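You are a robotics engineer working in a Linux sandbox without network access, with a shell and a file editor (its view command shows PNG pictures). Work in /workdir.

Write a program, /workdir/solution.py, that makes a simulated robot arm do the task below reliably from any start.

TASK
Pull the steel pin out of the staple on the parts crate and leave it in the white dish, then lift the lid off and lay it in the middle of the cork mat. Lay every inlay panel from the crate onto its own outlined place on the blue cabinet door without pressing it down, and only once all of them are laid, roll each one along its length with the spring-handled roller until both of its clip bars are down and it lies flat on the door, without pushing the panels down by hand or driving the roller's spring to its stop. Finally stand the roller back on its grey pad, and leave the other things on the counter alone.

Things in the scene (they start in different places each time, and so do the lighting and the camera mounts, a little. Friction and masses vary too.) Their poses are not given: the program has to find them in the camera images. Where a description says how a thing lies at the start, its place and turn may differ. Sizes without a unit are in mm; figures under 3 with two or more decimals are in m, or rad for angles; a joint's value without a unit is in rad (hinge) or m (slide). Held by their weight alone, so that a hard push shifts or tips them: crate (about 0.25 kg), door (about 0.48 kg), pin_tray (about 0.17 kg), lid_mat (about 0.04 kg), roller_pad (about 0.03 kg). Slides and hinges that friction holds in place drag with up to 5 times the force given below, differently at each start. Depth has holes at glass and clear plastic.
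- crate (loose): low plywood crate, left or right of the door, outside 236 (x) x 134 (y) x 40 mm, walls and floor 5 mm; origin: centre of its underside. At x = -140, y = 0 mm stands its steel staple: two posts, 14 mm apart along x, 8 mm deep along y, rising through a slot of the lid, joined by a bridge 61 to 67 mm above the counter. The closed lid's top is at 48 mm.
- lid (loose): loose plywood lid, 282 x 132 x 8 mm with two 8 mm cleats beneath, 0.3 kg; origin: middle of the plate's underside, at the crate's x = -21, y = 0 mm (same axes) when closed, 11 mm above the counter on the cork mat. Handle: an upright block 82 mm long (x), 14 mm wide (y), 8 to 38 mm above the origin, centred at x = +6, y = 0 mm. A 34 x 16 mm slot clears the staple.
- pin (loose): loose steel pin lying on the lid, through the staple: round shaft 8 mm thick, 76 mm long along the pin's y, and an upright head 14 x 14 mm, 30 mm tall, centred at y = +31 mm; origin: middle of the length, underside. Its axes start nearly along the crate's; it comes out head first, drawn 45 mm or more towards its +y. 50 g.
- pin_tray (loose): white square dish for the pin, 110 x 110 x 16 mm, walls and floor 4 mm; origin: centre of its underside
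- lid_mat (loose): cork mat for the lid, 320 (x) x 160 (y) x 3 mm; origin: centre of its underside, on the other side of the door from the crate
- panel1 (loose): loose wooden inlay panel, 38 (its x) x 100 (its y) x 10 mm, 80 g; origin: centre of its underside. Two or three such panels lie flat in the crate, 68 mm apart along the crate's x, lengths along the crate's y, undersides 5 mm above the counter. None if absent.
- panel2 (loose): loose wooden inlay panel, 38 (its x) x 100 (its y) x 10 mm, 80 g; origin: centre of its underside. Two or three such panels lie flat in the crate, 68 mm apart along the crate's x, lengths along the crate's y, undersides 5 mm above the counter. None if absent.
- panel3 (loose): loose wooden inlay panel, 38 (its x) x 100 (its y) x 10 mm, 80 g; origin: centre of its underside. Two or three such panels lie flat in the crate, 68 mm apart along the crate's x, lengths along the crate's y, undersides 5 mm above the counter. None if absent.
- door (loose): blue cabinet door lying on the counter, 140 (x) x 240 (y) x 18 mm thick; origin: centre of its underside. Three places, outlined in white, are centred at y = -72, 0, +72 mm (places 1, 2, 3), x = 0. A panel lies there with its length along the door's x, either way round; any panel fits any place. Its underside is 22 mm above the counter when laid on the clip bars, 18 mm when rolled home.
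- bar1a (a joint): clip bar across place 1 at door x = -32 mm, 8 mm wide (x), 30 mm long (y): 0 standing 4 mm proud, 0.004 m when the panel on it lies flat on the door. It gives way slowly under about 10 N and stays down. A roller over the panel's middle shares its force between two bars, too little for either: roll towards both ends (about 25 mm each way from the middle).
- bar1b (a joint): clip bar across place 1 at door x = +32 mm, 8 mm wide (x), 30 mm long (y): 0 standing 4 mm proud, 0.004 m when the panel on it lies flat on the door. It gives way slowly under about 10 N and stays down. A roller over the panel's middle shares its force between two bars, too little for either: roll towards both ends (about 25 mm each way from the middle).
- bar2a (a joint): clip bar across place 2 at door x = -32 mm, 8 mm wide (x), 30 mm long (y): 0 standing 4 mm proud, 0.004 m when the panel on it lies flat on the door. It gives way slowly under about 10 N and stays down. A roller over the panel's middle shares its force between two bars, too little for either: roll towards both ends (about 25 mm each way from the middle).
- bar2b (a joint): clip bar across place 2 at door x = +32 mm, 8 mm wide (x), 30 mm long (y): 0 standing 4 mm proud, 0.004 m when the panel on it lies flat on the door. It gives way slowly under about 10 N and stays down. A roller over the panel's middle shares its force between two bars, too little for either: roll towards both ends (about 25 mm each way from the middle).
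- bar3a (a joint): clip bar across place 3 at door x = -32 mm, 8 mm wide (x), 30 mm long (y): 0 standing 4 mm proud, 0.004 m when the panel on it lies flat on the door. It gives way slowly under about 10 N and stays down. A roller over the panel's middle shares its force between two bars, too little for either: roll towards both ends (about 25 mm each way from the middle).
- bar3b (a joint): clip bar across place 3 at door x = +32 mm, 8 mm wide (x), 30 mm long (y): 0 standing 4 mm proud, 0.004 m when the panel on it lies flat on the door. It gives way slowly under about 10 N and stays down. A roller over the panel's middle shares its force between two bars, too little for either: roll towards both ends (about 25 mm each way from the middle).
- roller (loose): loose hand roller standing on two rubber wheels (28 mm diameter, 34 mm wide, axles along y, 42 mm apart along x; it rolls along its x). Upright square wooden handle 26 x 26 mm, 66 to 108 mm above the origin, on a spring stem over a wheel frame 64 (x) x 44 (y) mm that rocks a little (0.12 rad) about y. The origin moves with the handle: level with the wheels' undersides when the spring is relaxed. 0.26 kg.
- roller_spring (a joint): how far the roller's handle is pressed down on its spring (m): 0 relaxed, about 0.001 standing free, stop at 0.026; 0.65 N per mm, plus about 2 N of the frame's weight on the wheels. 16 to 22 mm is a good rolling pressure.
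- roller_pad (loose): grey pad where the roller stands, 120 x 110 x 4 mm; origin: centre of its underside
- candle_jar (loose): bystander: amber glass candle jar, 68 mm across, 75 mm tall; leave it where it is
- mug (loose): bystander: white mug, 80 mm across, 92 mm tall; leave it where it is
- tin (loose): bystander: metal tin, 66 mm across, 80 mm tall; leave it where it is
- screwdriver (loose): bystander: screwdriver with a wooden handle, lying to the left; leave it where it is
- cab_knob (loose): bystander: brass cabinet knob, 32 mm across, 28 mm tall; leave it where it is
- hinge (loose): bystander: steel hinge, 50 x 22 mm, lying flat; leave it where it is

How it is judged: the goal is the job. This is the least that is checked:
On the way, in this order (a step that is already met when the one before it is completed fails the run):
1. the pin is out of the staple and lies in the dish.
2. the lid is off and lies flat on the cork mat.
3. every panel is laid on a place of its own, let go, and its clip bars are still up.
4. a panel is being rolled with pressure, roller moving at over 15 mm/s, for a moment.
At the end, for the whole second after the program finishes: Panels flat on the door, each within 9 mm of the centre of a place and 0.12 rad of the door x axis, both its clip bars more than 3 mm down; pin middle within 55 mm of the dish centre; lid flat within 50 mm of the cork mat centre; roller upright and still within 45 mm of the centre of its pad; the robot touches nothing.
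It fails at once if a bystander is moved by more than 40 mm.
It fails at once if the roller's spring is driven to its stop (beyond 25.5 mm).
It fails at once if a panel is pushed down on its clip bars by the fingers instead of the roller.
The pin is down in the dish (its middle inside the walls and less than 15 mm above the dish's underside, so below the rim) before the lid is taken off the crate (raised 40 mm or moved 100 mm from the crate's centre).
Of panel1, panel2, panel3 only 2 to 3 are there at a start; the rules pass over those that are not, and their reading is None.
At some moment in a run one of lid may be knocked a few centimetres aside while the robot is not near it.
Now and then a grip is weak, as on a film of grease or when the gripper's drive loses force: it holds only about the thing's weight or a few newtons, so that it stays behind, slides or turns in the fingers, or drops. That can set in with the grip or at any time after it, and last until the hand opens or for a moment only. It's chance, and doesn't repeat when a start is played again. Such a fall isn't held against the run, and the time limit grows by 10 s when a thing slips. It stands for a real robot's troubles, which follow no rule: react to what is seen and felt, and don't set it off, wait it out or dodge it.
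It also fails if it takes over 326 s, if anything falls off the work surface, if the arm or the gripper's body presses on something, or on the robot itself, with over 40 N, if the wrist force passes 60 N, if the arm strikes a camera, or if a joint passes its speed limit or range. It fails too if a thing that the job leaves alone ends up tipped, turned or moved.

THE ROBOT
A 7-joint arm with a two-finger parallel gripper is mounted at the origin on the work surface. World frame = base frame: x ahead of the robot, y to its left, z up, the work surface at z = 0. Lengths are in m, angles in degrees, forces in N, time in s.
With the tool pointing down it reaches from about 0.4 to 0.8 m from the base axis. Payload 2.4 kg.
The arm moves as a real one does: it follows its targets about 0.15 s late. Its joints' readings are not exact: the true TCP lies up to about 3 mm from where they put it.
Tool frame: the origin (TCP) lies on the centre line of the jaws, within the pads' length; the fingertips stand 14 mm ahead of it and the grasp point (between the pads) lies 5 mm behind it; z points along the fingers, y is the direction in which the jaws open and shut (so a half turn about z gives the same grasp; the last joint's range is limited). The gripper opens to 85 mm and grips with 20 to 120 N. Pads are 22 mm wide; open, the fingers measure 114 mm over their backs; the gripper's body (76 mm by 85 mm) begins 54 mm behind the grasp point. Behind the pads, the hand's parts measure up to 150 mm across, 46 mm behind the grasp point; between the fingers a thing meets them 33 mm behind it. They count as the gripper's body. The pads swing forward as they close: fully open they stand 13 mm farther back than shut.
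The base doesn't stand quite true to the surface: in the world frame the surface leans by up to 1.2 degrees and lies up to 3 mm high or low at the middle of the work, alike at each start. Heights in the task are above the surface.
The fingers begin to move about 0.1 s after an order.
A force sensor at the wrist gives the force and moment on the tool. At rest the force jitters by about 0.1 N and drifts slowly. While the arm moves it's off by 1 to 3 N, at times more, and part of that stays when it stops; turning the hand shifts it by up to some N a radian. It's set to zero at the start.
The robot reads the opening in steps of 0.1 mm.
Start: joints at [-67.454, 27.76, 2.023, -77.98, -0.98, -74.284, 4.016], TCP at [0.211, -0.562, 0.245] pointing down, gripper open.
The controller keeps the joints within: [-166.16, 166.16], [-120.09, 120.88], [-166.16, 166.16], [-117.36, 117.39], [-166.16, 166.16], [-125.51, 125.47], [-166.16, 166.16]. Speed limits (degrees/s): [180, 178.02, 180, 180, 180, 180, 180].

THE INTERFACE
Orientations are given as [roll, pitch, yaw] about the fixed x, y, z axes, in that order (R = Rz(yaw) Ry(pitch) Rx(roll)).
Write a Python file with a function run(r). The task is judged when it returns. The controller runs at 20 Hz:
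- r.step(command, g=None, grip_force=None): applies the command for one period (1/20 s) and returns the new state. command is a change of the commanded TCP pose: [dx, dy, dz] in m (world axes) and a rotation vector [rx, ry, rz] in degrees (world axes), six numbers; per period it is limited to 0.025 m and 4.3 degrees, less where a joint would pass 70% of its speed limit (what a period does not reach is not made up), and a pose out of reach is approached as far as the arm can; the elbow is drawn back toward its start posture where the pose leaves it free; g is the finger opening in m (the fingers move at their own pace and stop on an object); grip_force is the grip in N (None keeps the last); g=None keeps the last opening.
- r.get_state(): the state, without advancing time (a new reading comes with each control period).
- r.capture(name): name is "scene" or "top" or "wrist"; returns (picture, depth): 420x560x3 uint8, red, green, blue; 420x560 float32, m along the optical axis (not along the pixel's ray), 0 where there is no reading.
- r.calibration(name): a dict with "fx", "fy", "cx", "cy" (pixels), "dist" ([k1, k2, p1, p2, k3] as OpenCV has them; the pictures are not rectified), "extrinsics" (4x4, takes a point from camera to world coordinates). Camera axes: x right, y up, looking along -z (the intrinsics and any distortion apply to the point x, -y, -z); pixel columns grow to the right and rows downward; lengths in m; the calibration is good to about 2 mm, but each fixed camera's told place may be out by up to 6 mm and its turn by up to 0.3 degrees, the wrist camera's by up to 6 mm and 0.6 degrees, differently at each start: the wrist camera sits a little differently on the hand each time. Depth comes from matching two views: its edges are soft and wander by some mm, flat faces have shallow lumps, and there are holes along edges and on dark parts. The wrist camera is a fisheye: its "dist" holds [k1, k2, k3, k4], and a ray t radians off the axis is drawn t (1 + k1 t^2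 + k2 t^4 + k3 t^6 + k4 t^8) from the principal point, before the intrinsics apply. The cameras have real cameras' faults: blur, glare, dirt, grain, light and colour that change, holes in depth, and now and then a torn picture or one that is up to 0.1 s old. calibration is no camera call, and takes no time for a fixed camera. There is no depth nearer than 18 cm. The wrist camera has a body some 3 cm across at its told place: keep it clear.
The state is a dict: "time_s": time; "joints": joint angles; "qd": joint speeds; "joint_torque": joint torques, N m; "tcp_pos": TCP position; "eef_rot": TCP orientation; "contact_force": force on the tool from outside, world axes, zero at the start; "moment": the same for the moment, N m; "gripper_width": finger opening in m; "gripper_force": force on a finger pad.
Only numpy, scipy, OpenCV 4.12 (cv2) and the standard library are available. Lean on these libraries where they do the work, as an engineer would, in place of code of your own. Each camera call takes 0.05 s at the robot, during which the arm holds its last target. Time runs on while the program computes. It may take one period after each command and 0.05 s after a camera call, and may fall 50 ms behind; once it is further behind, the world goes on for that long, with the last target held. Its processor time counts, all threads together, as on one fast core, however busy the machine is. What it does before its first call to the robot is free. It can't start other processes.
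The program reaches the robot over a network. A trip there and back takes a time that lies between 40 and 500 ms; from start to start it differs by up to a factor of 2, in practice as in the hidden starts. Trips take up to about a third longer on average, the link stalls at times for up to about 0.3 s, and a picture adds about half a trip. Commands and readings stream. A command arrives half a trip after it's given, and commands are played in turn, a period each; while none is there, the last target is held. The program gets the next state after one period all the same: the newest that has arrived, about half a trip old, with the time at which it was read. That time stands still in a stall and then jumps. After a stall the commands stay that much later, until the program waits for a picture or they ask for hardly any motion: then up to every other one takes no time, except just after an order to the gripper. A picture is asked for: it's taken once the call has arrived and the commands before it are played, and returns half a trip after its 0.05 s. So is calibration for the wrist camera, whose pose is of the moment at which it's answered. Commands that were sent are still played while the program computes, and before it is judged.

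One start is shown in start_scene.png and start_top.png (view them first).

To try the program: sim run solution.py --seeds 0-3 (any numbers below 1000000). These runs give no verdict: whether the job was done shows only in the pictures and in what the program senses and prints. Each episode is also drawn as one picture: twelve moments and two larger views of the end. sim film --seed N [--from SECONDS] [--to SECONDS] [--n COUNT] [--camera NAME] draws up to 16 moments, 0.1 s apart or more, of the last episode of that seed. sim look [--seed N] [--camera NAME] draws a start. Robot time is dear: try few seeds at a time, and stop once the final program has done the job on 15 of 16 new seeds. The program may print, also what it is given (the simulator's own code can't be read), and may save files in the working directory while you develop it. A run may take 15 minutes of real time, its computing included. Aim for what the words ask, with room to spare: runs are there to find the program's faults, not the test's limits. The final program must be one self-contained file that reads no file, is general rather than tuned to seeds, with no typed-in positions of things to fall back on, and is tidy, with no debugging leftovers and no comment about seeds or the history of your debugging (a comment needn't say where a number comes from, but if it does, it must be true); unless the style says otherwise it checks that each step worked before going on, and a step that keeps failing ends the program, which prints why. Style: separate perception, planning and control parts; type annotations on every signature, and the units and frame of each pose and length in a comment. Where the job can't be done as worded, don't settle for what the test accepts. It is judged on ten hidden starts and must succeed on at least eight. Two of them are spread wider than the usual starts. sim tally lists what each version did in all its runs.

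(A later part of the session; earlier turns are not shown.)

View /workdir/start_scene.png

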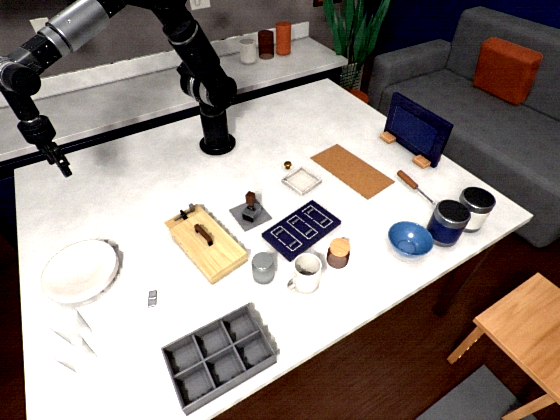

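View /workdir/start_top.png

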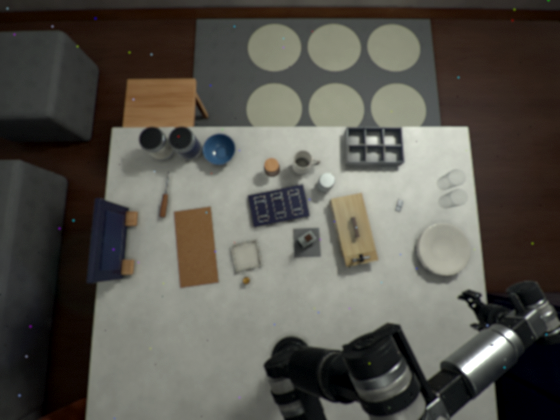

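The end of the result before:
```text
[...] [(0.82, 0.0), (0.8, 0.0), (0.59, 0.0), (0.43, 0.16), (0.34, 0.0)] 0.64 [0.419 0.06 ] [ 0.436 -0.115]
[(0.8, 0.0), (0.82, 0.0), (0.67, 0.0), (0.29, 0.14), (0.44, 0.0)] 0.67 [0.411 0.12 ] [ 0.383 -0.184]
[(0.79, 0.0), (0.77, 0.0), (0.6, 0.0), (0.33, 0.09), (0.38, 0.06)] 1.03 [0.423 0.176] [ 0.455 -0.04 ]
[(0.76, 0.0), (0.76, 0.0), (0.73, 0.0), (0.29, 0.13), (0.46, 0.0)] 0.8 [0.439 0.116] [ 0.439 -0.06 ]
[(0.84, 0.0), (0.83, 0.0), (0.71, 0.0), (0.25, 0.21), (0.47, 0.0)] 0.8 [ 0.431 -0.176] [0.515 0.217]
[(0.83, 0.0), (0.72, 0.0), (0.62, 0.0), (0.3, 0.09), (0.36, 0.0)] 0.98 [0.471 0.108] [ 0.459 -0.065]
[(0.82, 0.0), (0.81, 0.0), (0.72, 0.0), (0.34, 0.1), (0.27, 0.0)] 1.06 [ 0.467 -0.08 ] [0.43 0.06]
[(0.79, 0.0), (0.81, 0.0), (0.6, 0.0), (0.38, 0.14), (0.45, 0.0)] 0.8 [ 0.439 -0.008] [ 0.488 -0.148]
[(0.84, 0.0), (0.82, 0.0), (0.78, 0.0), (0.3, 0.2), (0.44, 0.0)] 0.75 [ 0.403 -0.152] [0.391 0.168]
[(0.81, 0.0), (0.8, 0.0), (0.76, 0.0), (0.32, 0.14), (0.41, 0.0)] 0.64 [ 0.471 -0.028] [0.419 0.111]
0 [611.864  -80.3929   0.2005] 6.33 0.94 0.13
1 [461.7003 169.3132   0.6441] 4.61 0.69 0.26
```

```bash
cd /workdir; python3 - <<'E'
p='src/c_perc.py';s=open(p).read()
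a=s.index("    taken: list[tuple[Pose")
s=s[:a]+'''
    def find(shape: Shape, span: float, taken: Sequence[Footprint]) -> Match:
        """The best fit within reach that keeps off what is `taken`; low things also keep off tall ones."""
        room = 0.4 * min(shape[0].size)

        def allowed(spots: Array) -> Array:
            distance = np.hypot(spots[..., 0], spots[..., 1])
            rules = [distance > REACH[0], distance < REACH[1], spots[..., 0] > 0]
            rules += [outside(spots, each, room) for each in taken]
            if shape[0].top < 0.010:
                rules.append(np.isinf(tall.query(spots[..., :2], distance_upper_bound=1.2 * room)[0]))
            return np.all(rules, axis=0)

        rough = search(views, shape, counter, 0.6, turns(span, 0.17), 0.008, allowed)
        return search(views, shape, rough.pose, 0.016, turns(0.3, 0.03), 0.004)

    lid = find(FAR_LID, np.pi, [])
    taken = [(lid.pose, LID[0].size)]
    door = find(FAR_DOOR, np.pi, taken)
    taken.append((door.pose, DOOR[0].size))
    roller = find(FAR_ROLLER, 0.0, taken)
    taken.append((roller.pose, PAD[0].size))
    # The dish and the mat are both faint and can pass for each other: let each have the first pick.
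    dish, mat = find(FAR_DISH, np.pi / 2, taken), find(FAR_MAT, np.pi, taken)
    dish, mat = max((dish, find(FAR_MAT, np.pi, [*taken, (dish.pose, DISH[0].size)])),
                    (find(FAR_DISH, np.pi / 2, [*taken, (mat.pose, MAT[0].size)]), mat),
                    key=lambda pair: pair[0].score + pair[1].score)
    for name, match in {"crate": lid, "door": door, "roller": roller, "dish": dish, "mat": mat}.items():
        if match.score < 0.1:
            raise StepFailed(f"the fixed cameras do not show the {name}")
    rest = np.all([heights > 0.015, heights < 0.15, *[outside(points, each, 0.02) for each in taken]], axis=0)
    return Layout(counter, lid.pose @ pose(CRATE_X), lid.pose @ pose(z=LID_CLOSED), door.pose, dish.pose, mat.pose,
                  roller.pose @ pose(z=PAD_TOP - SPRING_FREE), roller.pose,
                  np.column_stack([points[rest, :2], heights[rest]]))


'''
s=s.replace('''def outside(points: Array, thing: Pose, size: tuple[float, float], margin: float) -> Array:
    """Which world points (m) lie more than `margin` (m) outside a thing's footprint of `size` (m)."""
''','''def outside(points: Array, footprint: Footprint, margin: float) -> Array:
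    """Which world points (m) lie more than `margin` (m) outside a footprint."""
    thing, size = footprint
''')
s=s.replace('''def mount_correction(''','''def find_fallen_pin(view: View, counter: Pose, spot: Pose) -> tuple[Match, Shape]:
    """The best fit of the pin around `spot`, upright or on its side, on anything it could lie on."""
    fits = []
    for level in (0.0, DISH_FLOOR, DOOR_TOP, LID_CLOSED + LID_THICK):
        for shape in (PIN, *PIN_ON_ITS_SIDE):
            fits.append((search([view], shape, onto(counter, spot, level), 0.13, turns(2 * np.pi, 0.13), 0.003), shape))
    rough, shape = max(fits, key=lambda fit: fit[0].score)
    return locate(view, shape, rough.pose, 0.006, 0.3), shape


def stands_in_dish(view: View, dish: Pose) -> bool:
    """Whether something the size of the pin lies inside the dish's walls and not across its rim."""
    cells = grid(0.075, 0.001)
    wall = DISH[0].distance(cells[..., 0], cells[..., 1]) - DISH[0].wall
    inner = np.abs(cells).max(axis=2) < 0.048
    shaft = view.evidence(dish, Face((0, 0), DISH_FLOOR + 0.006, soft=0.002, hide=0.03), cells) > 0
    high = view.evidence(dish, Face((0, 0), 0.022, soft=0.002, hide=0.012), cells) > 0
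    return np.sum(shaft & inner) > 350 and np.sum(high & ~inner & (wall < 0)) < 60


def mount_correction(''')
open(p,'w').write(s)
p='src/b_models.py';s=open(p).read()
s=s.replace('''Shape = tuple[Face, ...]
''','''Shape = tuple[Face, ...]
Footprint = tuple[Pose, tuple[float, float]]    # a pose and a size about it (m along its x and y)
''')
open(p,'w').write(s)
p='src/d_ctrl.py';s=open(p).read()
s=s.replace('''FAST, CARRY, NEAR, CREEP = 0.35, 0.25, 0.05, 0.006   # m/s''','''FAST, CARRY, NEAR = 0.35, 0.25, 0.08        # m/s: empty, loaded, and close to things''')
s=s.replace('''take the hand

''','''take the hand
        self.trip = 0.1                     # s there and back over the network, as last measured

''',1)
s=s.replace('''        self.robot.calibration("wrist")     # answered only after the commands before it
        self.state = self.robot.get_state()
        played = self.time()
''','''        asked = self.time()
        self.robot.calibration("wrist")     # answered only after the commands before it
        self.state = self.robot.get_state()
        played = self.time()
        self.trip += 0.3 * (played - asked - self.trip)
''')
s=s.replace('''    def feel(self, goal: Pose, speed: float, limit: float) -> Pose | None:
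        """Move from rest towards `goal` until something resists with `limit` (N).
        Returns the hand's pose at that touch, to which it has gone back, or None if the way was free."""
''','''    def feel(self, goal: Pose, limit: float, overrun: float) -> Pose | None:
        """Move from rest towards `goal` until something resists with `limit` (N), so slowly that the
        network's delay lets the hand run on by about `overrun` (m). Returns the hand's pose at that
        touch, to which it has gone back, or None if the way was free."""
        speed = overrun / (self.trip + 2 * PERIOD)
''')
s=s.replace('''def wrist(self) -> View:''','''def wrist(self) -> View:''')
open(p,'w').write(s)
E
cat > src/e_plan.py <<'E'
# ======================================================================================
# Planning
# ======================================================================================

HAND_RADIUS = 0.060                         # m about the hand's axis, at the open fingers
NEAREST = 0.41                              # m from the base axis: the closest the hand comes, pointing down
WRIST_RANGE = 2.2                           # rad between the hand's yaw and its bearing from the base


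@dataclass(frozen=True)
class Grasp:
    """How a thing is held."""
    hand: Pose                              # the hand in the thing's frame
    width: float                            # m between the pads when it is held
    opening: float                          # m between the pads on the way in and out
    force: float                            # N
    radius: float                           # m about the hand's axis that the thing takes up
    slack: float                            # m by which it can slide down and still be held

    def turned(self) -> Grasp:
        """The same grasp with the jaws swapped."""
        return replace(self, hand=self.hand @ pose(yaw=np.pi))


PIN_GRASP = Grasp(pose(0, PIN_HEAD_Y, 0.008, np.pi / 2), 0.014, 0.032, 40.0, 0.070, 0.020)
LID_GRASP = Grasp(pose(0.003, 0, 0.012), 0.014, 0.040, 50.0, 0.160, 0.024)
PANEL_GRASP = Grasp(pose(0, 0, 0.001, np.pi / 2), PANEL_WIDTH, 0.052, 40.0, 0.055, 0.007)
ROLLER_GRASP = Grasp(pose(0, 0, 0.073, np.pi / 2), 0.026, 0.050, 100.0, 0.045, 0.020)


def pin_grasp(shape: Shape) -> Grasp:
    """The grasp on the pin's head, for the pin upright or on its side."""
    if shape is PIN:
        return PIN_GRASP
    return replace(PIN_GRASP, hand=pose(*shape[0].centre, 0.002, np.pi / 2), width=0.030, opening=0.046, slack=0.010)


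def strain(hand: Pose) -> float:
    """How far the last joint is from the middle of its range at this hand pose (rad)."""
    return abs(wrap(yaw_of(hand) - np.arctan2(hand[1, 3], hand[0, 3])))


def easiest(frame: Pose, sides: int = 2) -> Pose:
    """Among a frame's equal turns about its z, the one that strains the last joint least."""
    return min((frame @ pose(yaw=2 * np.pi * k / sides) for k in range(sides)), key=strain)


def plan_transfer(thing: Pose, grasp: Grasp, goal: Pose, sides: int) -> tuple[Grasp, Pose]:
    """Which way round to grasp a thing, and which of the goal's equal turns to put it down in."""
    def cost(option: tuple[Grasp, Pose]) -> float:
        start, end = thing @ option[0].hand, option[1] @ option[0].hand
        turn = abs(angles_of(end)[2] - angles_of(start)[2])
        cramped = max(0.0, NEAREST + 0.02 - float(np.hypot(*end[:2, 3])))
        return max(strain(start), strain(end)) + 0.5 * turn + 100 * cramped

    return min(((way, goal @ pose(yaw=2 * np.pi * k / sides))
                for way in (grasp, grasp.turned()) for k in range(sides)), key=cost)


def clear_panel_grasp(view: View, panel: Pose) -> Grasp:
    """The most central grasp across a panel whose fingers come down on nothing."""
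    x, y, z = into(panel, view.sample(1)).T
    near = (np.abs(x) > PANEL_WIDTH / 2 + 0.003) & (np.abs(x) < 0.06) & (np.abs(y) < 0.06) & (z > 0.004)
    x, y = np.abs(x[near]), y[near]
    options = [(along, opening) for along in (0.0, 0.012, -0.012, 0.024, -0.024) for opening in (0.052, 0.045)]
    hits = [np.sum((np.abs(y - along) < 0.013) & (x < opening / 2 + 0.013)) for along, opening in options]
    along, opening = options[int(np.argmin(np.maximum(hits, 20)))]
    return replace(PANEL_GRASP, hand=pose(y=along) @ PANEL_GRASP.hand, opening=opening, radius=0.055 + abs(along))


def viewpoint(mount: Pose, target: Pose, distance: float) -> Pose:
    """The hand pose, with the target's yaw, that shows it from `distance` (m) above, clear of the fingers."""
    hand = target @ pose(0.12 * distance - mount[0, 3], -mount[1, 3], distance - mount[2, 3])
    hand[:2, 3] *= max(1.0, (NEAREST - 0.01) / np.hypot(*hand[:2, 3]))
    return hand


def obstacles(layout: Layout, carried: Shape | None) -> Array:
    """Points over everything on the counter but the carried thing: x, y (m, world), height (m)."""
    def level(thing: Pose) -> float:
        return float(relative(layout.counter, thing)[2, 3])

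    boxes = [(layout.crate, CRATE[0].size, LID_CLOSED),
             (layout.crate @ pose(STAPLE_X - CRATE_X), STAPLE[0].size, STAPLE_TOP),
             (layout.door, DOOR[0].size, DOOR_TOP + BAR_PROUD + PANEL_THICK),
             (layout.dish, DISH[0].size, DISH_FLOOR + PIN[0].top)]
    for shape, thing in ((LID, layout.lid), (ROLLER, layout.roller)):
        if shape is not carried:
            boxes += [(thing @ pose(*face.centre), face.size, level(thing) + face.top) for face in shape]
    points = [layout.clutter]
    for thing, size, top in boxes:
        x, y = np.meshgrid(*(np.linspace(-side / 2, side / 2, 2 + int(side / 0.02)) for side in size))
        spots = out_of(thing, np.column_stack([x.ravel(), y.ravel(), np.zeros(x.size)]))
        points.append(np.column_stack([spots[:, :2], np.full(x.size, top)]))
    return np.concatenate(points)


def crossing_height(points: Array, start: Pose, end: Pose, radius: float, below: float) -> float:
    """Fingertip height above the counter (m) for going straight from `start` to `end` over the
    obstacle `points`, with a load of `radius` (m) that needs `below` (m) under the fingertips."""
    line = end[:2, 3] - start[:2, 3]
    offsets = points[:, :2] - start[:2, 3]
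    along = np.clip(offsets @ line / (line @ line + 1e-9), 0, 1)
    aside = np.linalg.norm(offsets - along[:, None] * line, axis=1)
    # The load, the fingers, and the knuckles and camera, which are wider but higher up.
    parts = [(radius + 0.012, below), (HAND_RADIUS, 0.012), (0.105, -0.040)]
    return max(points[aside < reach, 2].max(initial=0.0) + room for reach, room in parts)


E
sed -i 's/from dataclasses import dataclass/from dataclasses import dataclass, replace/' src/a_head.py
cat > src/f_job.py <<'E'
# ======================================================================================
# The job
# ======================================================================================

TRIES = 4                                   # of any one step
SPRING_RATE, FRAME_WEIGHT = 650.0, 2.0      # N/m, N
STROKE, ROLL_SPEED = 0.025, 0.030           # m each way from a panel's middle, m/s


def raised(frame: Pose, height: float) -> Pose:
    """The frame moved straight up in the world (m)."""
    return pose(z=height) @ frame


class Job:
    """The steps of the task. Each one looks, acts, looks again, and repeats until its result is seen."""

    def __init__(self, robot: Any) -> None:
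        self.arm = Arm(robot)
        self.cameras = Cameras(self.arm)
        self.layout = survey([self.cameras.fixed("top"), self.cameras.fixed("scene")])
        self.held: tuple[Shape, Grasp] | None = None
        self.let_go: Pose = self.arm.hand()     # the hand when it last parted with a thing

    def say(self, text: str) -> None:
        """Print a line of progress."""
        print(f"[{self.arm.time():5.1f} s] {text}")

    # ---- Moving, looking and handling -------------------------------------------------

    def level(self, frame: Pose) -> float:
        """Height of a frame's origin above the counter (m)."""
        return float(relative(self.layout.counter, frame)[2, 3])

    def slipped(self) -> bool:
        """Whether the fingers have closed on where the held thing was."""
        return self.held is not None and self.arm.width() < self.held[1].width - 0.005

    def travel(self, goal: Pose) -> bool:
        """Go up, over the obstacles and down to the hand pose `goal`. False if the load is lost on the way."""
        arm, start = self.arm, self.arm.target
        if self.held is None:
            speed = FAST
            height = max(0.09, crossing_height(obstacles(self.layout, None), start, goal, HAND_RADIUS, 0.02))
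        else:
            speed, (shape, grasp) = CARRY, self.held
            below = grasp.hand[2, 3] + grasp.slack + 0.006 + (LID_THICK if shape is LID else 0.0)
            height = crossing_height(obstacles(self.layout, shape), start, goal, grasp.radius, below)
        corners = [raised(end, max(0.0, height - self.level(end))) for end in (start, goal)]
        for corner in (*corners, goal):
            if not np.allclose(corner, arm.target, atol=1e-4) and not arm.move(corner, speed, self.slipped):
                break
        else:
            arm.trim(goal)
        if self.slipped():
            self.say("the load has slipped out of the fingers")
            self.release()
            return False
        return True

    def look(self, target: Pose, height: float, distance: float) -> tuple[View, Pose]:
        """A wrist view from `distance` (m) above the point `height` (m) over the counter at `target`,
        with the target's y across the picture; and the counter's plane as that view shows it."""
        if self.held is None:
            self.arm.preset(0.085)
        aim = easiest(onto(self.layout.counter, target, height))
        self.travel(viewpoint(self.cameras.mount, aim, distance))
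        return self.glance()

    def glance(self) -> tuple[View, Pose]:
        """A wrist view from where the hand rests, and the counter's plane as it shows it."""
        view = self.cameras.wrist()
        return view, view.counter(self.layout.counter, 0.0006)

    def sight(self, name: str, shape: Shape, guess: Pose, distance: float, span: float, across: float = 0.0) -> Pose:
        """Look closely at a thing that stands on the counter near `guess`, within `span` (rad) of its
        turn, the hand turned by `across` (rad). Returns its pose."""
        for attempt in range(TRIES):
            view, counter = self.look(guess @ pose(yaw=across), shape[0].top, distance + 0.03 * attempt)
            match = locate(view, shape, onto(counter, guess), 0.04 + 0.02 * attempt, span)
            self.say(f'sight {name} {match.score:.2f} {match.pose[:3,3]} off {apart(match.pose,guess):.4f}') #DBG
            if match.score > 0.45:
                return match.pose
        raise StepFailed(f"the wrist camera does not find the {name}")

    def take(self, shape: Shape, thing: Pose, grasp: Grasp) -> bool:
        """Come down on a thing along its z and grip it. False, with the hand drawn back, if that fails."""
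        arm, hand = self.arm, thing @ grasp.hand
        clear = max(face.top for face in shape) - grasp.hand[2, 3] + 0.004
        arm.preset(grasp.opening, grasp.force)
        self.travel(hand @ pose(z=clear + 0.03 * (lean(thing, self.layout.counter) > 0.1)))
        touch = arm.feel(hand, 5.0, 0.003)
        blocked = touch is not None and relative(hand, touch)[2, 3] > 0.003
        if touch is not None and not blocked:
            arm.move(touch @ pose(z=0.002), NEAR)
        if not blocked and abs(arm.fingers(0.0, grasp.force) - grasp.width) < 0.004:
            self.held = (shape, grasp)
            self.say(f'took w={arm.width():.4f} touch={touch is not None} err={relative(hand,arm.hand())[:3,3]*1000} F={arm.force()}') #DBG
            return True
        self.say("the fingers met something on the way down" if blocked else f"missed: gripped {arm.width():.3f} m")
        self.let_go = arm.hand()
        arm.fingers(grasp.opening)
        arm.move(hand @ pose(z=clear), NEAR)
        return False

    def release(self) -> None:
        """Open the fingers just enough to come free."""
        self.let_go = self.arm.hand()
        if self.held is not None:
            self.arm.fingers(self.held[1].opening)
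        self.held = None

    def put(self, goal: Pose, limit: float, overrun: float) -> None:
        """Carry the held thing over `goal`, lower it until it bears with `limit` (N), and let go."""
        grasp = self.held[1]
        hand = goal @ grasp.hand
        if self.travel(hand @ pose(z=grasp.slack + 0.003)):
            touch = self.arm.feel(hand @ pose(z=-0.003), limit, overrun)
            self.say(f'put touch={None if touch is None else relative(hand,touch)[:3,3]*1000} w={self.arm.width():.4f}') #DBG
            if touch is not None:
                self.arm.move(touch @ pose(z=0.0003), NEAR)
            self.release()
            self.arm.move(self.arm.target @ pose(z=0.035), 2 * NEAR)

    def lift_free(self, height: float, limit: float) -> bool:
        """Raise the held thing by `height` (m). If it is caught (`limit`, N) put it back and return False."""
        start = self.arm.target
        if self.arm.feel(start @ pose(z=height), limit, 0.006) is None:
            return True
        self.say("caught while lifting")
        self.arm.feel(start, limit, 0.003)
        self.release()
        return False

    # ---- Calibration ------------------------------------------------------------------

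    def calibrate(self) -> None:
        """Find the wrist camera's true place on the hand: sideways and in tilt by viewing the door with the
        hand at three turns, and in height by touching the door."""
        arm, cameras, layout = self.arm, self.cameras, self.layout
        for _ in range(TRIES):
            above = easiest(layout.door, 4) @ pose(z=0.25)
            hands, sightings = [], []
            for turn in sorted((-1.45, 0.0, 1.45), reverse=strain(arm.target) > 1.2 and yaw_of(arm.target) > 0):
                self.travel(above @ pose(yaw=turn))
                view, counter = self.glance()
                hands.append(arm.hand())
                sightings.append(locate(view, DOOR, onto(counter, layout.door), 0.04, 0.3).pose)
            mount, disagreement = mount_correction(hands, cameras.mount, sightings)
            self.say(f'cal {(mount-cameras.mount)[:3,3]*1000} {disagreement*1000:.2f} rot {Rotation.from_matrix(mount[:3,:3]@cameras.mount[:3,:3].T).as_rotvec(degrees=True)}') #DBG
            if disagreement < 0.0015:
                break
        else:
            raise StepFailed("the wrist camera's views of the door do not agree")
        door = hands[1] @ mount @ relative(hands[1] @ cameras.mount, sightings[1])
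        cameras.mount, layout.counter = mount, onto(door, layout.counter)
        layout.door = easiest(self.sight("door", DOOR, door, 0.27, 0.1))

        top = easiest(layout.door, 4) @ pose(z=DOOR_TOP)
        arm.preset(0.0)
        self.travel(top @ pose(z=0.011))
        touch = arm.feel(top @ pose(z=-0.011), 2.5, 0.0012)
        if touch is None:
            raise StepFailed("the fingers do not meet the door where the camera shows it")
        error = float(relative(top, touch)[2, 3])
        cameras.mount = pose(z=error) @ mount
        layout.counter, layout.door = onto(raised(layout.door, error), layout.counter), raised(layout.door, error)
        arm.move(top @ pose(z=0.03), NEAR)
        self.say(f'touch {error*1000:.2f} trip {arm.trip:.3f}') #DBG
        self.say("wrist camera calibrated")

    # ---- Pin --------------------------------------------------------------------------

    def find_lid(self, spots: Sequence[Pose]) -> tuple[View, Pose]:
        """Look for the lid around each of the spots until it is seen from straight above."""
        for attempt, spot in enumerate([spots[0], *spots, *spots]):
            for distance in (0.29 + 0.1 * min(attempt, 1), 0.29):
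                view, counter = self.look(spot @ pose(yaw=np.pi / 2), 0.04, distance)
                found = find_plates(view, LID, 0.45)
                if not found:
                    break
                lid = max((align(view, LID, found[0].pose @ pose(yaw=turn)) for turn in (0, np.pi)),
                          key=lambda match: match.score).pose
                self.say(f'lid {found[0].score:.2f} {lid[:3,3]} {relative(counter,lid)[2,3]:.4f} lean {lean(counter,lid):.3f} yaw {yaw_of(lid):.3f}') #DBG
                self.layout.lid = lid
                if distance < 0.3 and apart(lid, spot) < 0.05:
                    return view, counter
                spot = lid
        raise StepFailed("the lid is nowhere to be seen")

    def find_staple(self) -> Pose:
        """The staple's foot on the closed lid, with the crate's axes."""
        for _ in range(TRIES):
            view, counter = self.find_lid([self.layout.lid])
            staple = max((locate(view, STAPLE, self.layout.lid @ pose(yaw=turn), 0.008, 0.0) for turn in (0, np.pi)),
                         key=lambda match: match.score)
            self.say(f'staple {staple.score:.2f}') #DBG
            if staple.score > 0.25:
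                lid = self.layout.lid @ pose(yaw=np.pi * (staple.pose[:3, 0] @ self.layout.lid[:3, 0] < 0))
                self.layout.crate = onto(counter, lid @ pose(CRATE_X))
                return lid @ pose(STAPLE_X, 0, LID_THICK)
        raise StepFailed("the staple is not seen on the lid")

    def find_pin(self, staple: Pose, touched: bool) -> tuple[Pose, Shape]:
        """The pin's pose and the way it lies: at the staple or, once it has been handled, wherever it fell."""
        if not touched or apart(self.let_go, staple) < 0.1:
            for distance in (0.22, 0.25):
                view, _ = self.look(staple @ pose(y=0.02, yaw=np.pi / 2), 0.078, distance)
                plate = seat(view, LID[0], self.layout.lid) @ pose(z=LID_THICK)
                match = locate(view, PIN, onto(plate, staple @ pose(y=0.02)), 0.05, 0.8)
                self.say(f'pin {match.score:.2f} {relative(staple,match.pose)[:3,3]*1000} {yaw_of(relative(staple,match.pose)):.3f}') #DBG
                if match.score > 0.5:
                    return match.pose, PIN
        for spot in (self.let_go if touched else staple, self.layout.dish, staple, self.layout.door):
            view, counter = self.look(spot, 0.02, 0.29)
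            match, shape = find_fallen_pin(view, counter, spot)
            self.say(f'fallen pin {match.score:.2f} {match.pose[:3,3]} {shape is PIN}') #DBG
            if match.score > 0.42:
                level = float(relative(counter, match.pose)[2, 3])
                view, counter = self.look(match.pose @ pose(yaw=np.pi / 2), level + 0.03, 0.22)
                match = locate(view, shape, onto(counter, match.pose, level), 0.01, 0.3)
                if match.score > 0.42:
                    return match.pose, shape
        raise StepFailed("the pin is nowhere to be seen")

    def draw_pin(self, pin: Pose, staple: Pose) -> bool:
        """Draw the held pin along its length until its tail is clear of the staple, if it is in it."""
        across, along, up = relative(pin, staple)[:3, 3]
        if abs(across) > 0.015 or abs(up) > 0.01 or not -0.055 < along < 0.04:
            return True
        start = self.arm.target @ pose(z=0.002)
        self.arm.move(start, NEAR)
        drawn = start.copy()
        drawn[:3, 3] += pin[:3, 1] * (along + 0.055)
        if self.arm.feel(drawn, 10.0, 0.007) is None and not self.slipped():
            return self.lift_free(0.012, 3.5)
        self.say("the pin did not come out")
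        self.release()
        return False

    def stow_pin(self) -> None:
        """Pull the pin out of the staple and leave it in the dish."""
        layout = self.layout
        layout.dish = self.sight("dish", DISH, layout.dish, 0.25, np.pi / 2)
        for attempt in range(TRIES):
            staple = self.find_staple()
            pin, shape = self.find_pin(staple, attempt > 0)
            grasp, goal = plan_transfer(pin, pin_grasp(shape), layout.dish @ pose(z=DISH_FLOOR), 4)
            if self.take(shape, pin, grasp) and self.draw_pin(pin, staple):
                self.put(goal @ pose(-shape[0].centre[0], -0.004), 1.5, 0.002)
            if apart(self.let_go, layout.dish) < 0.15:
                view, counter = self.look(easiest(layout.dish, 4), 0.016, 0.25)
                layout.dish = locate(view, DISH, onto(counter, layout.dish), 0.02, 0.3).pose
                if lies_in_dish(view, layout.dish):
                    return self.say("the pin lies in the dish")
        raise StepFailed("the pin could not be brought to the dish")

    # ---- Lid --------------------------------------------------------------------------

    def lay_lid(self) -> None:
        """See to it that the lid lies flat in the middle of the mat."""
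        layout = self.layout
        for attempt in range(TRIES + 1):
            view, counter = self.find_lid([layout.lid, layout.mat, layout.crate, layout.door])
            if apart(layout.lid, layout.mat) < 0.12:
                mat = locate(view, MAT, onto(counter, layout.mat), 0.05, 0.5)
                self.say(f'mat {mat.score:.2f} moved {apart(mat.pose,layout.mat):.4f} lid off {apart(mat.pose,layout.lid):.4f}') #DBG
                layout.mat = mat.pose if mat.score > 0.25 else onto(counter, layout.mat)
                offset = relative(layout.mat, layout.lid)
                if (np.hypot(*offset[:2, 3]) < 0.015 and abs(offset[2, 3] - LID_ON_MAT) < 0.003
                        and lean(layout.mat, layout.lid) < 0.025 and abs(wrap(yaw_of(offset), np.pi)) < 0.15):
                    return self.say("the lid lies on the mat")
            if attempt == TRIES:
                raise StepFailed("the lid could not be laid on the mat")
            grasp, goal = plan_transfer(layout.lid, LID_GRASP, layout.mat @ pose(z=LID_ON_MAT), 2)
            if self.take(LID, layout.lid, grasp) and self.lift_free(0.032, 12.0):
                self.put(goal, 2.5, 0.002)
            layout.lid = onto(layout.counter, self.let_go @ np.linalg.inv(grasp.hand), LID_CLOSED)

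    # ---- Panels -----------------------------------------------------------------------

    def places(self) -> list[Pose]:
        """A panel's pose on the clip bars of each place."""
        return [self.layout.door @ pose(0, y, DOOR_TOP + BAR_PROUD, np.pi / 2) for y in PLACE_YS]

    def look_at_door(self) -> tuple[View, list[Pose]]:
        """Update the door's pose; returns the view and the panels on or beside the door."""
        for attempt in range(TRIES):
            view, counter = self.look(self.layout.door, DOOR_TOP, 0.27 + 0.02 * attempt)
            door = locate(view, DOOR, onto(counter, self.layout.door), 0.03, 0.3)
            if door.score > 0.45:
                self.layout.door = door.pose
                found = find_plates(view, PANEL, 0.5)
                self.say(f'door {door.score:.2f} '+' | '.join(f'{m.score:.2f} {relative(door.pose,m.pose)[:3,3].round(4)*1000} {wrap(yaw_of(relative(door.pose,m.pose))-np.pi/2,np.pi):.3f} l{lean(door.pose,m.pose):.3f}' for m in found)) #DBG
                return view, [match.pose for match in found if apart(match.pose, door.pose) < 0.16]
        raise StepFailed("the wrist camera does not find the door")

    def in_place(self, panel: Pose, room: float) -> bool:
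        """Whether a panel lies on a place, within `room` (m) of its centre and about as well in turn."""
        offsets = [relative(place, panel) for place in self.places()]
        return any(np.hypot(*offset[:2, 3]) < room and abs(wrap(yaw_of(offset), np.pi)) < 13 * room
                   and offset[2, 3] < 0.002 for offset in offsets)

    def look_in_crate(self, distance: float) -> tuple[View, list[Pose]]:
        """Update the crate's pose; returns the view and the panels in it."""
        view, counter = self.look(self.layout.crate @ pose(yaw=np.pi / 2), 0.015, distance)
        crate = locate(view, CRATE, onto(counter, self.layout.crate), 0.05, 0.5)
        if crate.score > 0.4:
            self.layout.crate = crate.pose
        found = find_plates(view, PANEL, 0.5)
        self.say(f'crate {crate.score:.2f} '+' | '.join(f'{m.score:.2f} {relative(crate.pose,m.pose)[:3,3].round(4)*1000} l{lean(crate.pose,m.pose):.3f}' for m in found)) #DBG
        return view, [match.pose for match in found if apart(match.pose, self.layout.crate) < 0.14]

    def find_stray_panel(self) -> tuple[View, Pose] | None:
        """Look for a panel where the hand last let go, then between the crate and the door."""
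        between = self.layout.door.copy()
        between[:3, 3] = (self.layout.door[:3, 3] + self.layout.crate[:3, 3]) / 2
        for spot in (self.let_go, between, between @ pose(yaw=np.pi / 2)):
            view, _ = self.look(spot, 0.02, 0.34)
            for match in find_plates(view, PANEL, 0.45):
                if not self.in_place(match.pose, 0.009):
                    return view, match.pose
        return None

    def lay_panels(self) -> int:
        """Lay every panel on a place of its own. Returns how many there are."""
        layout = self.layout
        laid: list[Pose] = []
        astray: list[Pose] = []
        count = 2
        for _ in range(3 + 2 * TRIES):
            if not astray:
                view, loose = self.look_in_crate(0.28)
                if not loose:
                    view, loose = self.look_in_crate(0.32)
                count = min(3, max(count, len(laid) + len(loose)))
                if not loose and len(laid) >= count:
                    self.say(f"all {count} panels are laid")
                    return count
                astray = sorted(loose, key=lambda panel: -round(self.level(panel) / 0.005))
            if astray:
                panel = astray[0]
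            elif (stray := self.find_stray_panel()) is not None:
                view, panel = stray
            else:
                raise StepFailed("a panel is nowhere to be seen")
            if apart(panel, view.camera) > 0.11:
                view, _ = self.look(panel @ pose(yaw=np.pi / 2), self.level(panel), 0.27)
                panel = align(view, PANEL, seat(view, PANEL[0], panel)).pose
            free = [place for place in self.places() if all(apart(place, other) > 0.03 for other in laid)]
            place = max(free, key=lambda place: apart(place, layout.crate))
            if apart(panel, layout.door) < 0.14:
                place = min(free, key=lambda place: apart(place, panel))
            grasp, goal = plan_transfer(panel, clear_panel_grasp(view, panel), place, 2)
            if self.take(PANEL, panel, grasp):
                self.put(goal, 1.5, 0.0008)
            view, panels = self.look_at_door()
            laid = [panel for panel in panels if self.in_place(panel, 0.0045)]
            astray = sorted((panel for panel in panels if not self.in_place(panel, 0.0045)),
                            key=lambda panel: -self.level(panel))
        raise StepFailed("the panels could not all be laid")

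    # ---- Roller -----------------------------------------------------------------------

    def find_roller(self) -> tuple[View, Pose]:
        """Update the pose of the standing roller; returns the view and the counter in it."""
        layout = self.layout
        spot = layout.roller
        for attempt in range(TRIES):
            view, counter = self.look(easiest(spot, 4), self.level(spot) + ROLLER_TOP, 0.22 + 0.03 * attempt)
            found = [match.pose for match in find_plates(view, ROLLER, 0.35) if lean(match.pose, counter) < 0.3]
            if found:
                spot = found[0]
                if lean(spot, counter) < 0.06:
                    top = spot @ pose(z=ROLLER_TOP)
                    spot = onto(counter, top, relative(counter, top)[2, 3] - ROLLER_TOP)
                match = locate(view, ROLLER, spot, 0.006, np.pi)
                self.say(f'roller {match.score:.2f} {match.pose[:3,3]} h {relative(counter,match.pose)[2,3]:.4f} lean {lean(found[0],counter):.3f}') #DBG
                if match.score > 0.4 and apart(match.pose, view.camera) < 0.07:
                    layout.roller = match.pose
                    return view, counter
        raise StepFailed("the roller is not seen standing")

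    def take_roller(self) -> None:
        """Grip the roller by its handle, wherever it stands."""
        for _ in range(TRIES):
            self.find_roller()
            grasp, _ = plan_transfer(self.layout.roller, ROLLER_GRASP, self.layout.door, 2)
            if self.take(ROLLER, self.layout.roller, grasp):
                return
        raise StepFailed("the roller could not be gripped")

    def roller_lost(self) -> None:
        """Note that the roller now stands under where the hand parted with it."""
        self.layout.roller = onto(self.layout.counter, self.let_go, DOOR_TOP)

    def roll(self, panel: Pose, squeeze: float, dwell: float) -> None:
        """Roll a panel to both ends, the spring pressed by `squeeze` (m) once the panel is home, and pause
        for `dwell` (s) at each end."""
        arm, grasp = self.arm, self.held[1]
        home = onto(self.layout.door, panel @ pose(yaw=np.pi / 2), DOOR_TOP + PANEL_THICK)
        hand = min((home @ pose(yaw=turn) @ grasp.hand for turn in (0, np.pi)),
                   key=lambda option: abs(angles_of(option)[2] - angles_of(arm.target)[2]) + 10 * (strain(option) > WRIST_RANGE))
        proud = float(np.clip(relative(home, panel)[2, 3] + PANEL_THICK, 0, BAR_PROUD))
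        if not self.travel(hand @ pose(z=proud + 0.02)):
            return self.roller_lost()
        hanging = arm.hold(0.15)[2]
        for _ in range(TRIES):
            touch = arm.feel(hand @ pose(z=-0.016), 4.0, 0.004)
            if self.slipped():
                break
            pressed = (arm.hold(0.15)[2] - hanging - FRAME_WEIGHT) / SPRING_RATE
            shifted = relative(hand, arm.hand())[2, 3] + pressed - proud
            self.say(f'roll touch {touch is not None} pressed {pressed*1000:.1f} shifted {shifted*1000:.1f} proud {proud*1000:.1f}') #DBG
            if touch is not None and abs(shifted) < 0.003:
                down = hand @ pose(z=max(0.0, shifted) - squeeze)
                for end in (0.0, STROKE, -STROKE, 0.0):
                    arm.move(down @ pose(y=end), ROLL_SPEED)
                    force = arm.hold(dwell if end else 0.4)[2] - hanging
                    self.say(f' end {end} F {force:.1f} z {relative(hand,arm.hand())[2,3]*1000:.1f}') #DBG
                    if force < 8.0:
                        break
                else:
                    arm.move(hand @ pose(z=0.004), NEAR)
                    return
            self.say("the roller has slid in the fingers")
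            self.regrip(hand @ pose(z=proud - SPRING_FREE), hanging)
        self.release()
        self.roller_lost()

    def regrip(self, standing: Pose, hanging: float) -> None:
        """Grip the roller afresh where it stands between the fingers, at the hand pose `standing`."""
        arm, grasp = self.arm, self.held[1]
        arm.move(onto(arm.target, standing), ROLL_SPEED)
        arm.fingers(grasp.width + 0.008)
        arm.arrive(standing, NEAR)
        arm.fingers(0.0, grasp.force)
        arm.move(standing @ pose(z=0.006), NEAR)
        arm.settle()

    def proud_panels(self, count: int) -> list[Pose]:
        """The panels that do not yet lie flat on the door."""
        for _ in range(TRIES):
            view, panels = self.look_at_door()
            panels = [panel for panel in panels if self.in_place(panel, 0.009)]
            if len(panels) >= count:
                gaps = [gap_under(view, self.layout.door, panel) for panel in panels]
                self.say(f'gaps {np.array(gaps)*1000}') #DBG
                return [panel for panel, gap in zip(panels, gaps) if max(gap) > 0.0006]
        raise StepFailed("a panel is no longer on its place")

    def roll_panels(self, count: int) -> None:
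        """Roll the panels until each lies flat, and stand the roller back on its pad."""
        layout = self.layout
        proud = self.proud_panels(count)
        view, counter = self.find_roller()
        pad = locate(view, PAD, onto(counter, layout.pad), 0.05, np.pi)
        self.say(f'pad {pad.score:.2f}') #DBG
        if pad.score < 0.3:
            raise StepFailed("the roller's pad is not seen")
        layout.pad = pad.pose
        for attempt in range(TRIES):
            for panel in sorted(proud, key=lambda panel: relative(layout.door, panel)[1, 3]):
                if self.held is None:
                    self.take_roller()
                self.roll(panel, 0.018 + 0.001 * min(attempt, 1), 0.8 * (1 + attempt))
            self.park_roller()
            proud = self.proud_panels(count)
            if not proud:
                return self.say("every panel lies flat")
        raise StepFailed("a panel stays proud of the door")

    def park_roller(self) -> None:
        """See to it that the roller stands in the middle of its pad."""
        layout = self.layout
        for _ in range(TRIES):
            if self.held is None:
                self.take_roller()
            grasp = self.held[1]
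            goal = onto(layout.pad, self.arm.target @ np.linalg.inv(grasp.hand), PAD_TOP)
            goal[:3, 3] = (layout.pad @ pose(z=PAD_TOP))[:3, 3]
            self.put(goal @ pose(z=-0.002), 2.8, 0.004)
            layout.roller = onto(layout.counter, self.let_go, PAD_TOP)
            _, counter = self.find_roller()
            if apart(layout.roller, layout.pad) < 0.02 and lean(layout.roller, counter) < 0.06:
                return self.say("the roller stands on its pad")
        raise StepFailed("the roller could not be stood on its pad")

    # ---- All of it --------------------------------------------------------------------

    def do(self) -> None:
        """The whole task, in order."""
        self.calibrate()
        self.layout.mat = self.sight("mat", MAT, self.layout.mat, 0.32, 0.6, np.pi / 2)
        self.stow_pin()
        self.lay_lid()
        self.roll_panels(self.lay_panels())
        self.lay_lid()                      # it may have been knocked aside since


def run(r: Any) -> None:
    """Do the task with the robot `r`; print why if it cannot be finished."""
    try:
        Job(r).do()
        print("Done.")
    except StepFailed as failure:
        print(f"Stopped: {failure}.")
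E
python3 - <<'E'
p='src/c_perc.py';s=open(p).read()
s=s.replace("def stands_in_dish","def lies_in_dish")
s=s.replace('''def mount_correction(''','''def gap_under(view: View, door: Pose, panel: Pose) -> tuple[float, float]:
    """How far a laid panel stands off the door at each of its clip bars (m)."""
    surface = seat(view, DOOR[0], door) @ pose(z=DOOR_TOP)
    first, second = (relative(surface, panel @ pose(y=end))[2, 3] for end in (-BAR_X, BAR_X))
    return float(first), float(second)


def mount_correction(''')
open(p,'w').write(s)
p='src/b_models.py';s=open(p).read()
s=s.replace("BAR_PROUD = 0.004\n","BAR_PROUD = 0.004\nBAR_X = 0.032                               # door frame, either side of the middle\n")
open(p,'w').write(s)
p='src/d_ctrl.py';s=open(p).read()
a=s.index("    def arrive");b=s.index("    def feel")
s=s[:a]+'''    def trim(self, goal: Pose) -> None:
        """Come to rest in free space and make up whatever the arm fell short of `goal` by."""
        for _ in range(3):
            self.settle()
            self.target = self.hand()
            if np.linalg.norm(self.target[:3, 3] - goal[:3, 3]) < 0.002 and lean(self.target, goal) < 0.02:
                return
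            print('trim',self.time(),self.target[:3,3]-goal[:3,3],lean(self.target,goal),self.state['joints']) #DBG
            self.move(goal, NEAR)
        self.settle()
        self.target = self.hand()

'''+s[b:]
open(p,'w').write(s)
p='src/f_job.py';s=open(p).read()
s=s.replace("        arm.arrive(standing, NEAR)\n","        arm.move(standing, NEAR)\n")
open(p,'w').write(s)
E
cat > mk.sh <<'E'
cd /workdir
cat src/{a_head,b_models,c_perc,d_ctrl,e_plan,f_job}.py > /tmp/all.py
grep -v '#DBG' /tmp/all.py > solution.py
cat /tmp/all.py src/dbg.py > dev.py
E
sed -i "s/'d_ctrl.py')/'d_ctrl.py','e_plan.py','f_job.py')/" dl.py
bash mk.sh; time sim run dev.py --seeds 0
```

```text
seed 0: ran (291.02 s, 11.22 s of it while the program computed)
  peaks (forces smoothed over 0.04 s; joint_speed as a share of its limit): {'wrist_N': 32.1, 'joint_speed': 0.39}
  printed:
    [ 11.1 s] cal [ 2.0883  2.9628 -0.0507] 0.18 rot [-0.5139 -0.125  -0.0207]
    [ 13.8 s] sight door 0.87 [0.5767 0.0338 0.0019] off 0.0005
    [ 19.0 s] touch -2.79 trip 0.093
    [ 19.0 s] wrist camera calibrated
    [ 22.7 s] sight mat 0.79 [ 0.5155 -0.369   0.0027] off 0.0037
    [ 26.3 s] sight dish 0.50 [0.4012 0.1673 0.0005] off 0.0023
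    [ 29.1 s] lid 0.71 [0.4695 0.3657 0.0381] 0.0398 lean 0.000 yaw -0.196
    [ 29.1 s] staple 0.79
    [ 32.0 s] pin 0.66 [-1.6667  4.4986 -0.0161] 0.029
    [ 37.7 s] took w=0.0130 touch=False err=[-0.3073  0.1251 -0.051 ] F=[-3.7601 -7.0754  3.1828]
    [ 47.6 s] put touch=[-0.2875 -0.0819 -0.2469] w=0.0130
    [ 50.4 s] the pin lies in the dish
    [ 52.3 s] lid 0.72 [0.4695 0.3659 0.038 ] 0.0398 lean 0.000 yaw -0.193
    [ 59.4 s] took w=0.0132 touch=False err=[0.0545 0.1545 0.1537] F=[-3.3713 -0.2624  1.3073]
    [ 70.9 s] put touch=[ 0.0191 -0.0112 -0.1608] w=0.0132
    [ 75.4 s] lid 0.77 [ 0.5319 -0.422   0.0137] 0.0109 lean 0.001 yaw 0.105
    [ 77.8 s] lid 0.86 [ 0.5316 -0.4224  0.0137] 0.0108 lean 0.000 yaw 0.105
    [ 77.8 s] mat 0.41 moved 0.0015 lid off 0.0543
    [ 85.5 s] took w=0.0132 touch=False err=[-0.2174  0.1474 -0.193 ] F=[-5.5874 -0.9326  1.6093]
    [ 94.8 s] put touch=[-0.2694  0.1463 -0.4359] w=0.0132
    [ 99.2 s] lid 0.83 [ 0.516  -0.3697  0.0136] 0.0109 lean 0.000 yaw 0.070
    [ 99.2 s] mat 0.33 moved 0.0012 lid off 0.0007
    [ 99.2 s] the lid lies on the mat
    [103.6 s] crate 0.52 0.89 [-2.5  1.3  4.8] l0.003 | 0.88 [66.4  4.2  5. ] l0.007 | 0.87 [-67.2  -2.3   4.9] l0.003
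    [109.1 s] took w=0.0367 touch=False err=[ 0.2405 -0.2548  0.2903] F=[-2.7981 -5.7728  3.1812]
    [116.4 s] put touch=[0.1536 0.0141 0.0814] w=0.0367
    [119.5 s] door 0.84 0.92 [  0.1 -71.4  21.8] -0.006 l0.001
    [122.3 s] crate 0.50 0.91 [-67.   -2.7   5. ] l0.002 | 0.87 [66.8  4.5  5.1] l0.001
    [127.2 s] took w=0.0367 touch=False err=[ 0.2837 -0.2406  0.3126] F=[-2.9633 -5.6132  3.7914]
    [134.3 s] put touch=[ 0.1303 -0.0019  0.3623] w=0.0367
    [137.2 s] door 0.73 0.92 [  0.2 -72.4  21.8] -0.003 l0.003 | 0.91 [ 0.7 -1.3 21.9] -0.001 l0.001
    [140.3 s] crate 0.55 0.89 [66.4  4.2  5.1] l0.001
    [145.3 s] took w=0.0367 touch=False err=[ 0.3262 -0.3591  0.3555] F=[-2.763  -5.5562  3.2388]
    [151.7 s] put touch=[0.0811 0.0227 0.5466] w=0.0367
    [154.6 s] door 0.69 0.93 [-0.4 71.  22. ] 0.005 l0.005 | 0.91 [ 0.3 -1.  21.9] 0.002 l0.002 | 0.91 [  0.1 -71.9  21.8] -0.006 l0.001
    [157.6 s] crate 0.52 
    [159.6 s] crate 0.53 
    [159.6 s] all 3 panels are laid
    [162.7 s] door 0.69 0.92 [ 0.3 71.1 22. ] -0.002 l0.005 | 0.91 [  0.1 -71.6  21.8] -0.010 l0.005 | 0.91 [ 0.5 -0.7 21.9] 0.000 l0.006
    [162.7 s] gaps [[4.0858 3.9239]
     [3.9201 3.7954]
     [3.8682 3.9354]]
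    [165.2 s] roller 0.44 [ 0.5292 -0.1963  0.0041] h 0.0028 lean 0.020
    [165.2 s] pad 0.72
    [167.7 s] roller 0.64 [ 0.5292 -0.1951  0.0041] h 0.0027 lean 0.009
    [176.2 s] took w=0.0249 touch=False err=[-0.1623  0.3573 -0.2193] F=[-4.3196 -3.9185  0.3594]
    [181.9 s] roll touch True pressed 3.0 shifted 0.3 proud 3.8
    [183.0 s]  end 0.0 F 14.1 z -15.8
    [184.6 s]  end 0.025 F 14.4 z -16.8
    [187.1 s]  end -0.025 F 13.5 z -16.7
    [188.4 s]  end 0.0 F 13.4 z -16.9
    [192.7 s] roll touch True pressed 3.5 shifted -0.2 proud 3.9
    [193.8 s]  end 0.0 F 14.0 z -15.9
    [195.4 s]  end 0.025 F 14.3 z -17.2
    [197.9 s]  end -0.025 F 13.1 z -17.0
    [199.2 s]  end 0.0 F 13.5 z -17.2
    [203.4 s] roll touch True pressed 4.2 shifted -0.0 proud 4.0
    [204.4 s]  end 0.0 F 14.2 z -16.0
    [206.1 s]  end 0.025 F 14.6 z -17.3
    [208.6 s]  end -0.025 F 13.6 z -17.1
    [209.8 s]  end 0.0 F 13.4 z -17.2
    [214.9 s] put touch=[-0.4147  0.1012  0.2567] w=0.0249
    [221.3 s] roller 0.55 [ 0.5282 -0.1895  0.0042] h 0.0027 lean 0.011
    [221.3 s] the roller stands on its pad
    [223.6 s] door 0.69 0.91 [  0.5 -71.4  18.7] -0.008 l0.016 | 0.91 [ 0.4 -0.5 18.7] 0.001 l0.018 | 0.91 [-0.4 71.  18.7] 0.002 l0.012
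    [223.6 s] gaps [[0.242  1.2702]
     [0.1941 1.3528]
     [0.3711 1.1188]]
    [226.1 s] roller 0.62 [ 0.5279 -0.1897  0.004 ] h 0.0027 lean 0.002
    [233.9 s] took w=0.0249 touch=False err=[-0.0519 -0.0899 -0.1312] F=[ 0.7537  0.0106 -0.139 ]
    [239.0 s] roll touch True pressed 3.8 shifted -0.3 proud 0.7
    [240.0 s]  end 0.0 F 12.6 z -17.2
    [242.4 s]  end 0.025 F 13.6 z -18.0
    [245.7 s]  end -0.025 F 13.5 z -18.3
    [247.0 s]  end 0.0 F 13.4 z -18.2
    [251.7 s] roll touch True pressed 4.4 shifted 0.4 proud 0.7
    [252.6 s]  end 0.0 F 12.5 z -16.8
    [255.1 s]  end 0.025 F 13.6 z -17.6
    [258.4 s]  end -0.025 F 13.4 z -17.8
    [259.7 s]  end 0.0 F 13.5 z -17.8
    [264.0 s] roll touch True pressed 3.2 shifted -0.4 proud 0.7
    [265.0 s]  end 0.0 F 12.4 z -17.2
    [267.5 s]  end 0.025 F 13.7 z -18.0
    [270.8 s]  end -0.025 F 13.3 z -18.2
    [272.0 s]  end 0.0 F 13.4 z -18.2
    [277.2 s] put touch=[ 0.4068 -0.0307  0.0187] w=0.0249
    [281.7 s] roller 0.57 [ 0.5288 -0.1905  0.0041] h 0.0028 lean 0.008
    [281.7 s] the roller stands on its pad
    [284.9 s] door 0.70 0.92 [-0.7 70.4 18.1] -0.000 l0.007 | 0.91 [ -0.4 -71.4  18. ] -0.009 l0.006 | 0.90 [-0.5 -0.8 18.1] 0.004 l0.005
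    [284.9 s] gaps [[ 0.3154  0.0165]
     [ 0.2027 -0.0879]
     [ 0.2765 -0.0052]]
    [284.9 s] every panel lies flat
    [288.2 s] lid 0.84 [ 0.516  -0.3697  0.0136] 0.0109 lean 0.000 yaw 0.069
    [288.2 s] mat 0.34 moved 0.0001 lid off 0.0006
    [288.2 s] the lid lies on the mat
    Done.
    KEY 45834
seed 0 drawn, picture: /workdir/pics/film_27_0.png
1 run

real	9m32.722s
user	0m0.059s
sys	0m0.037s
```

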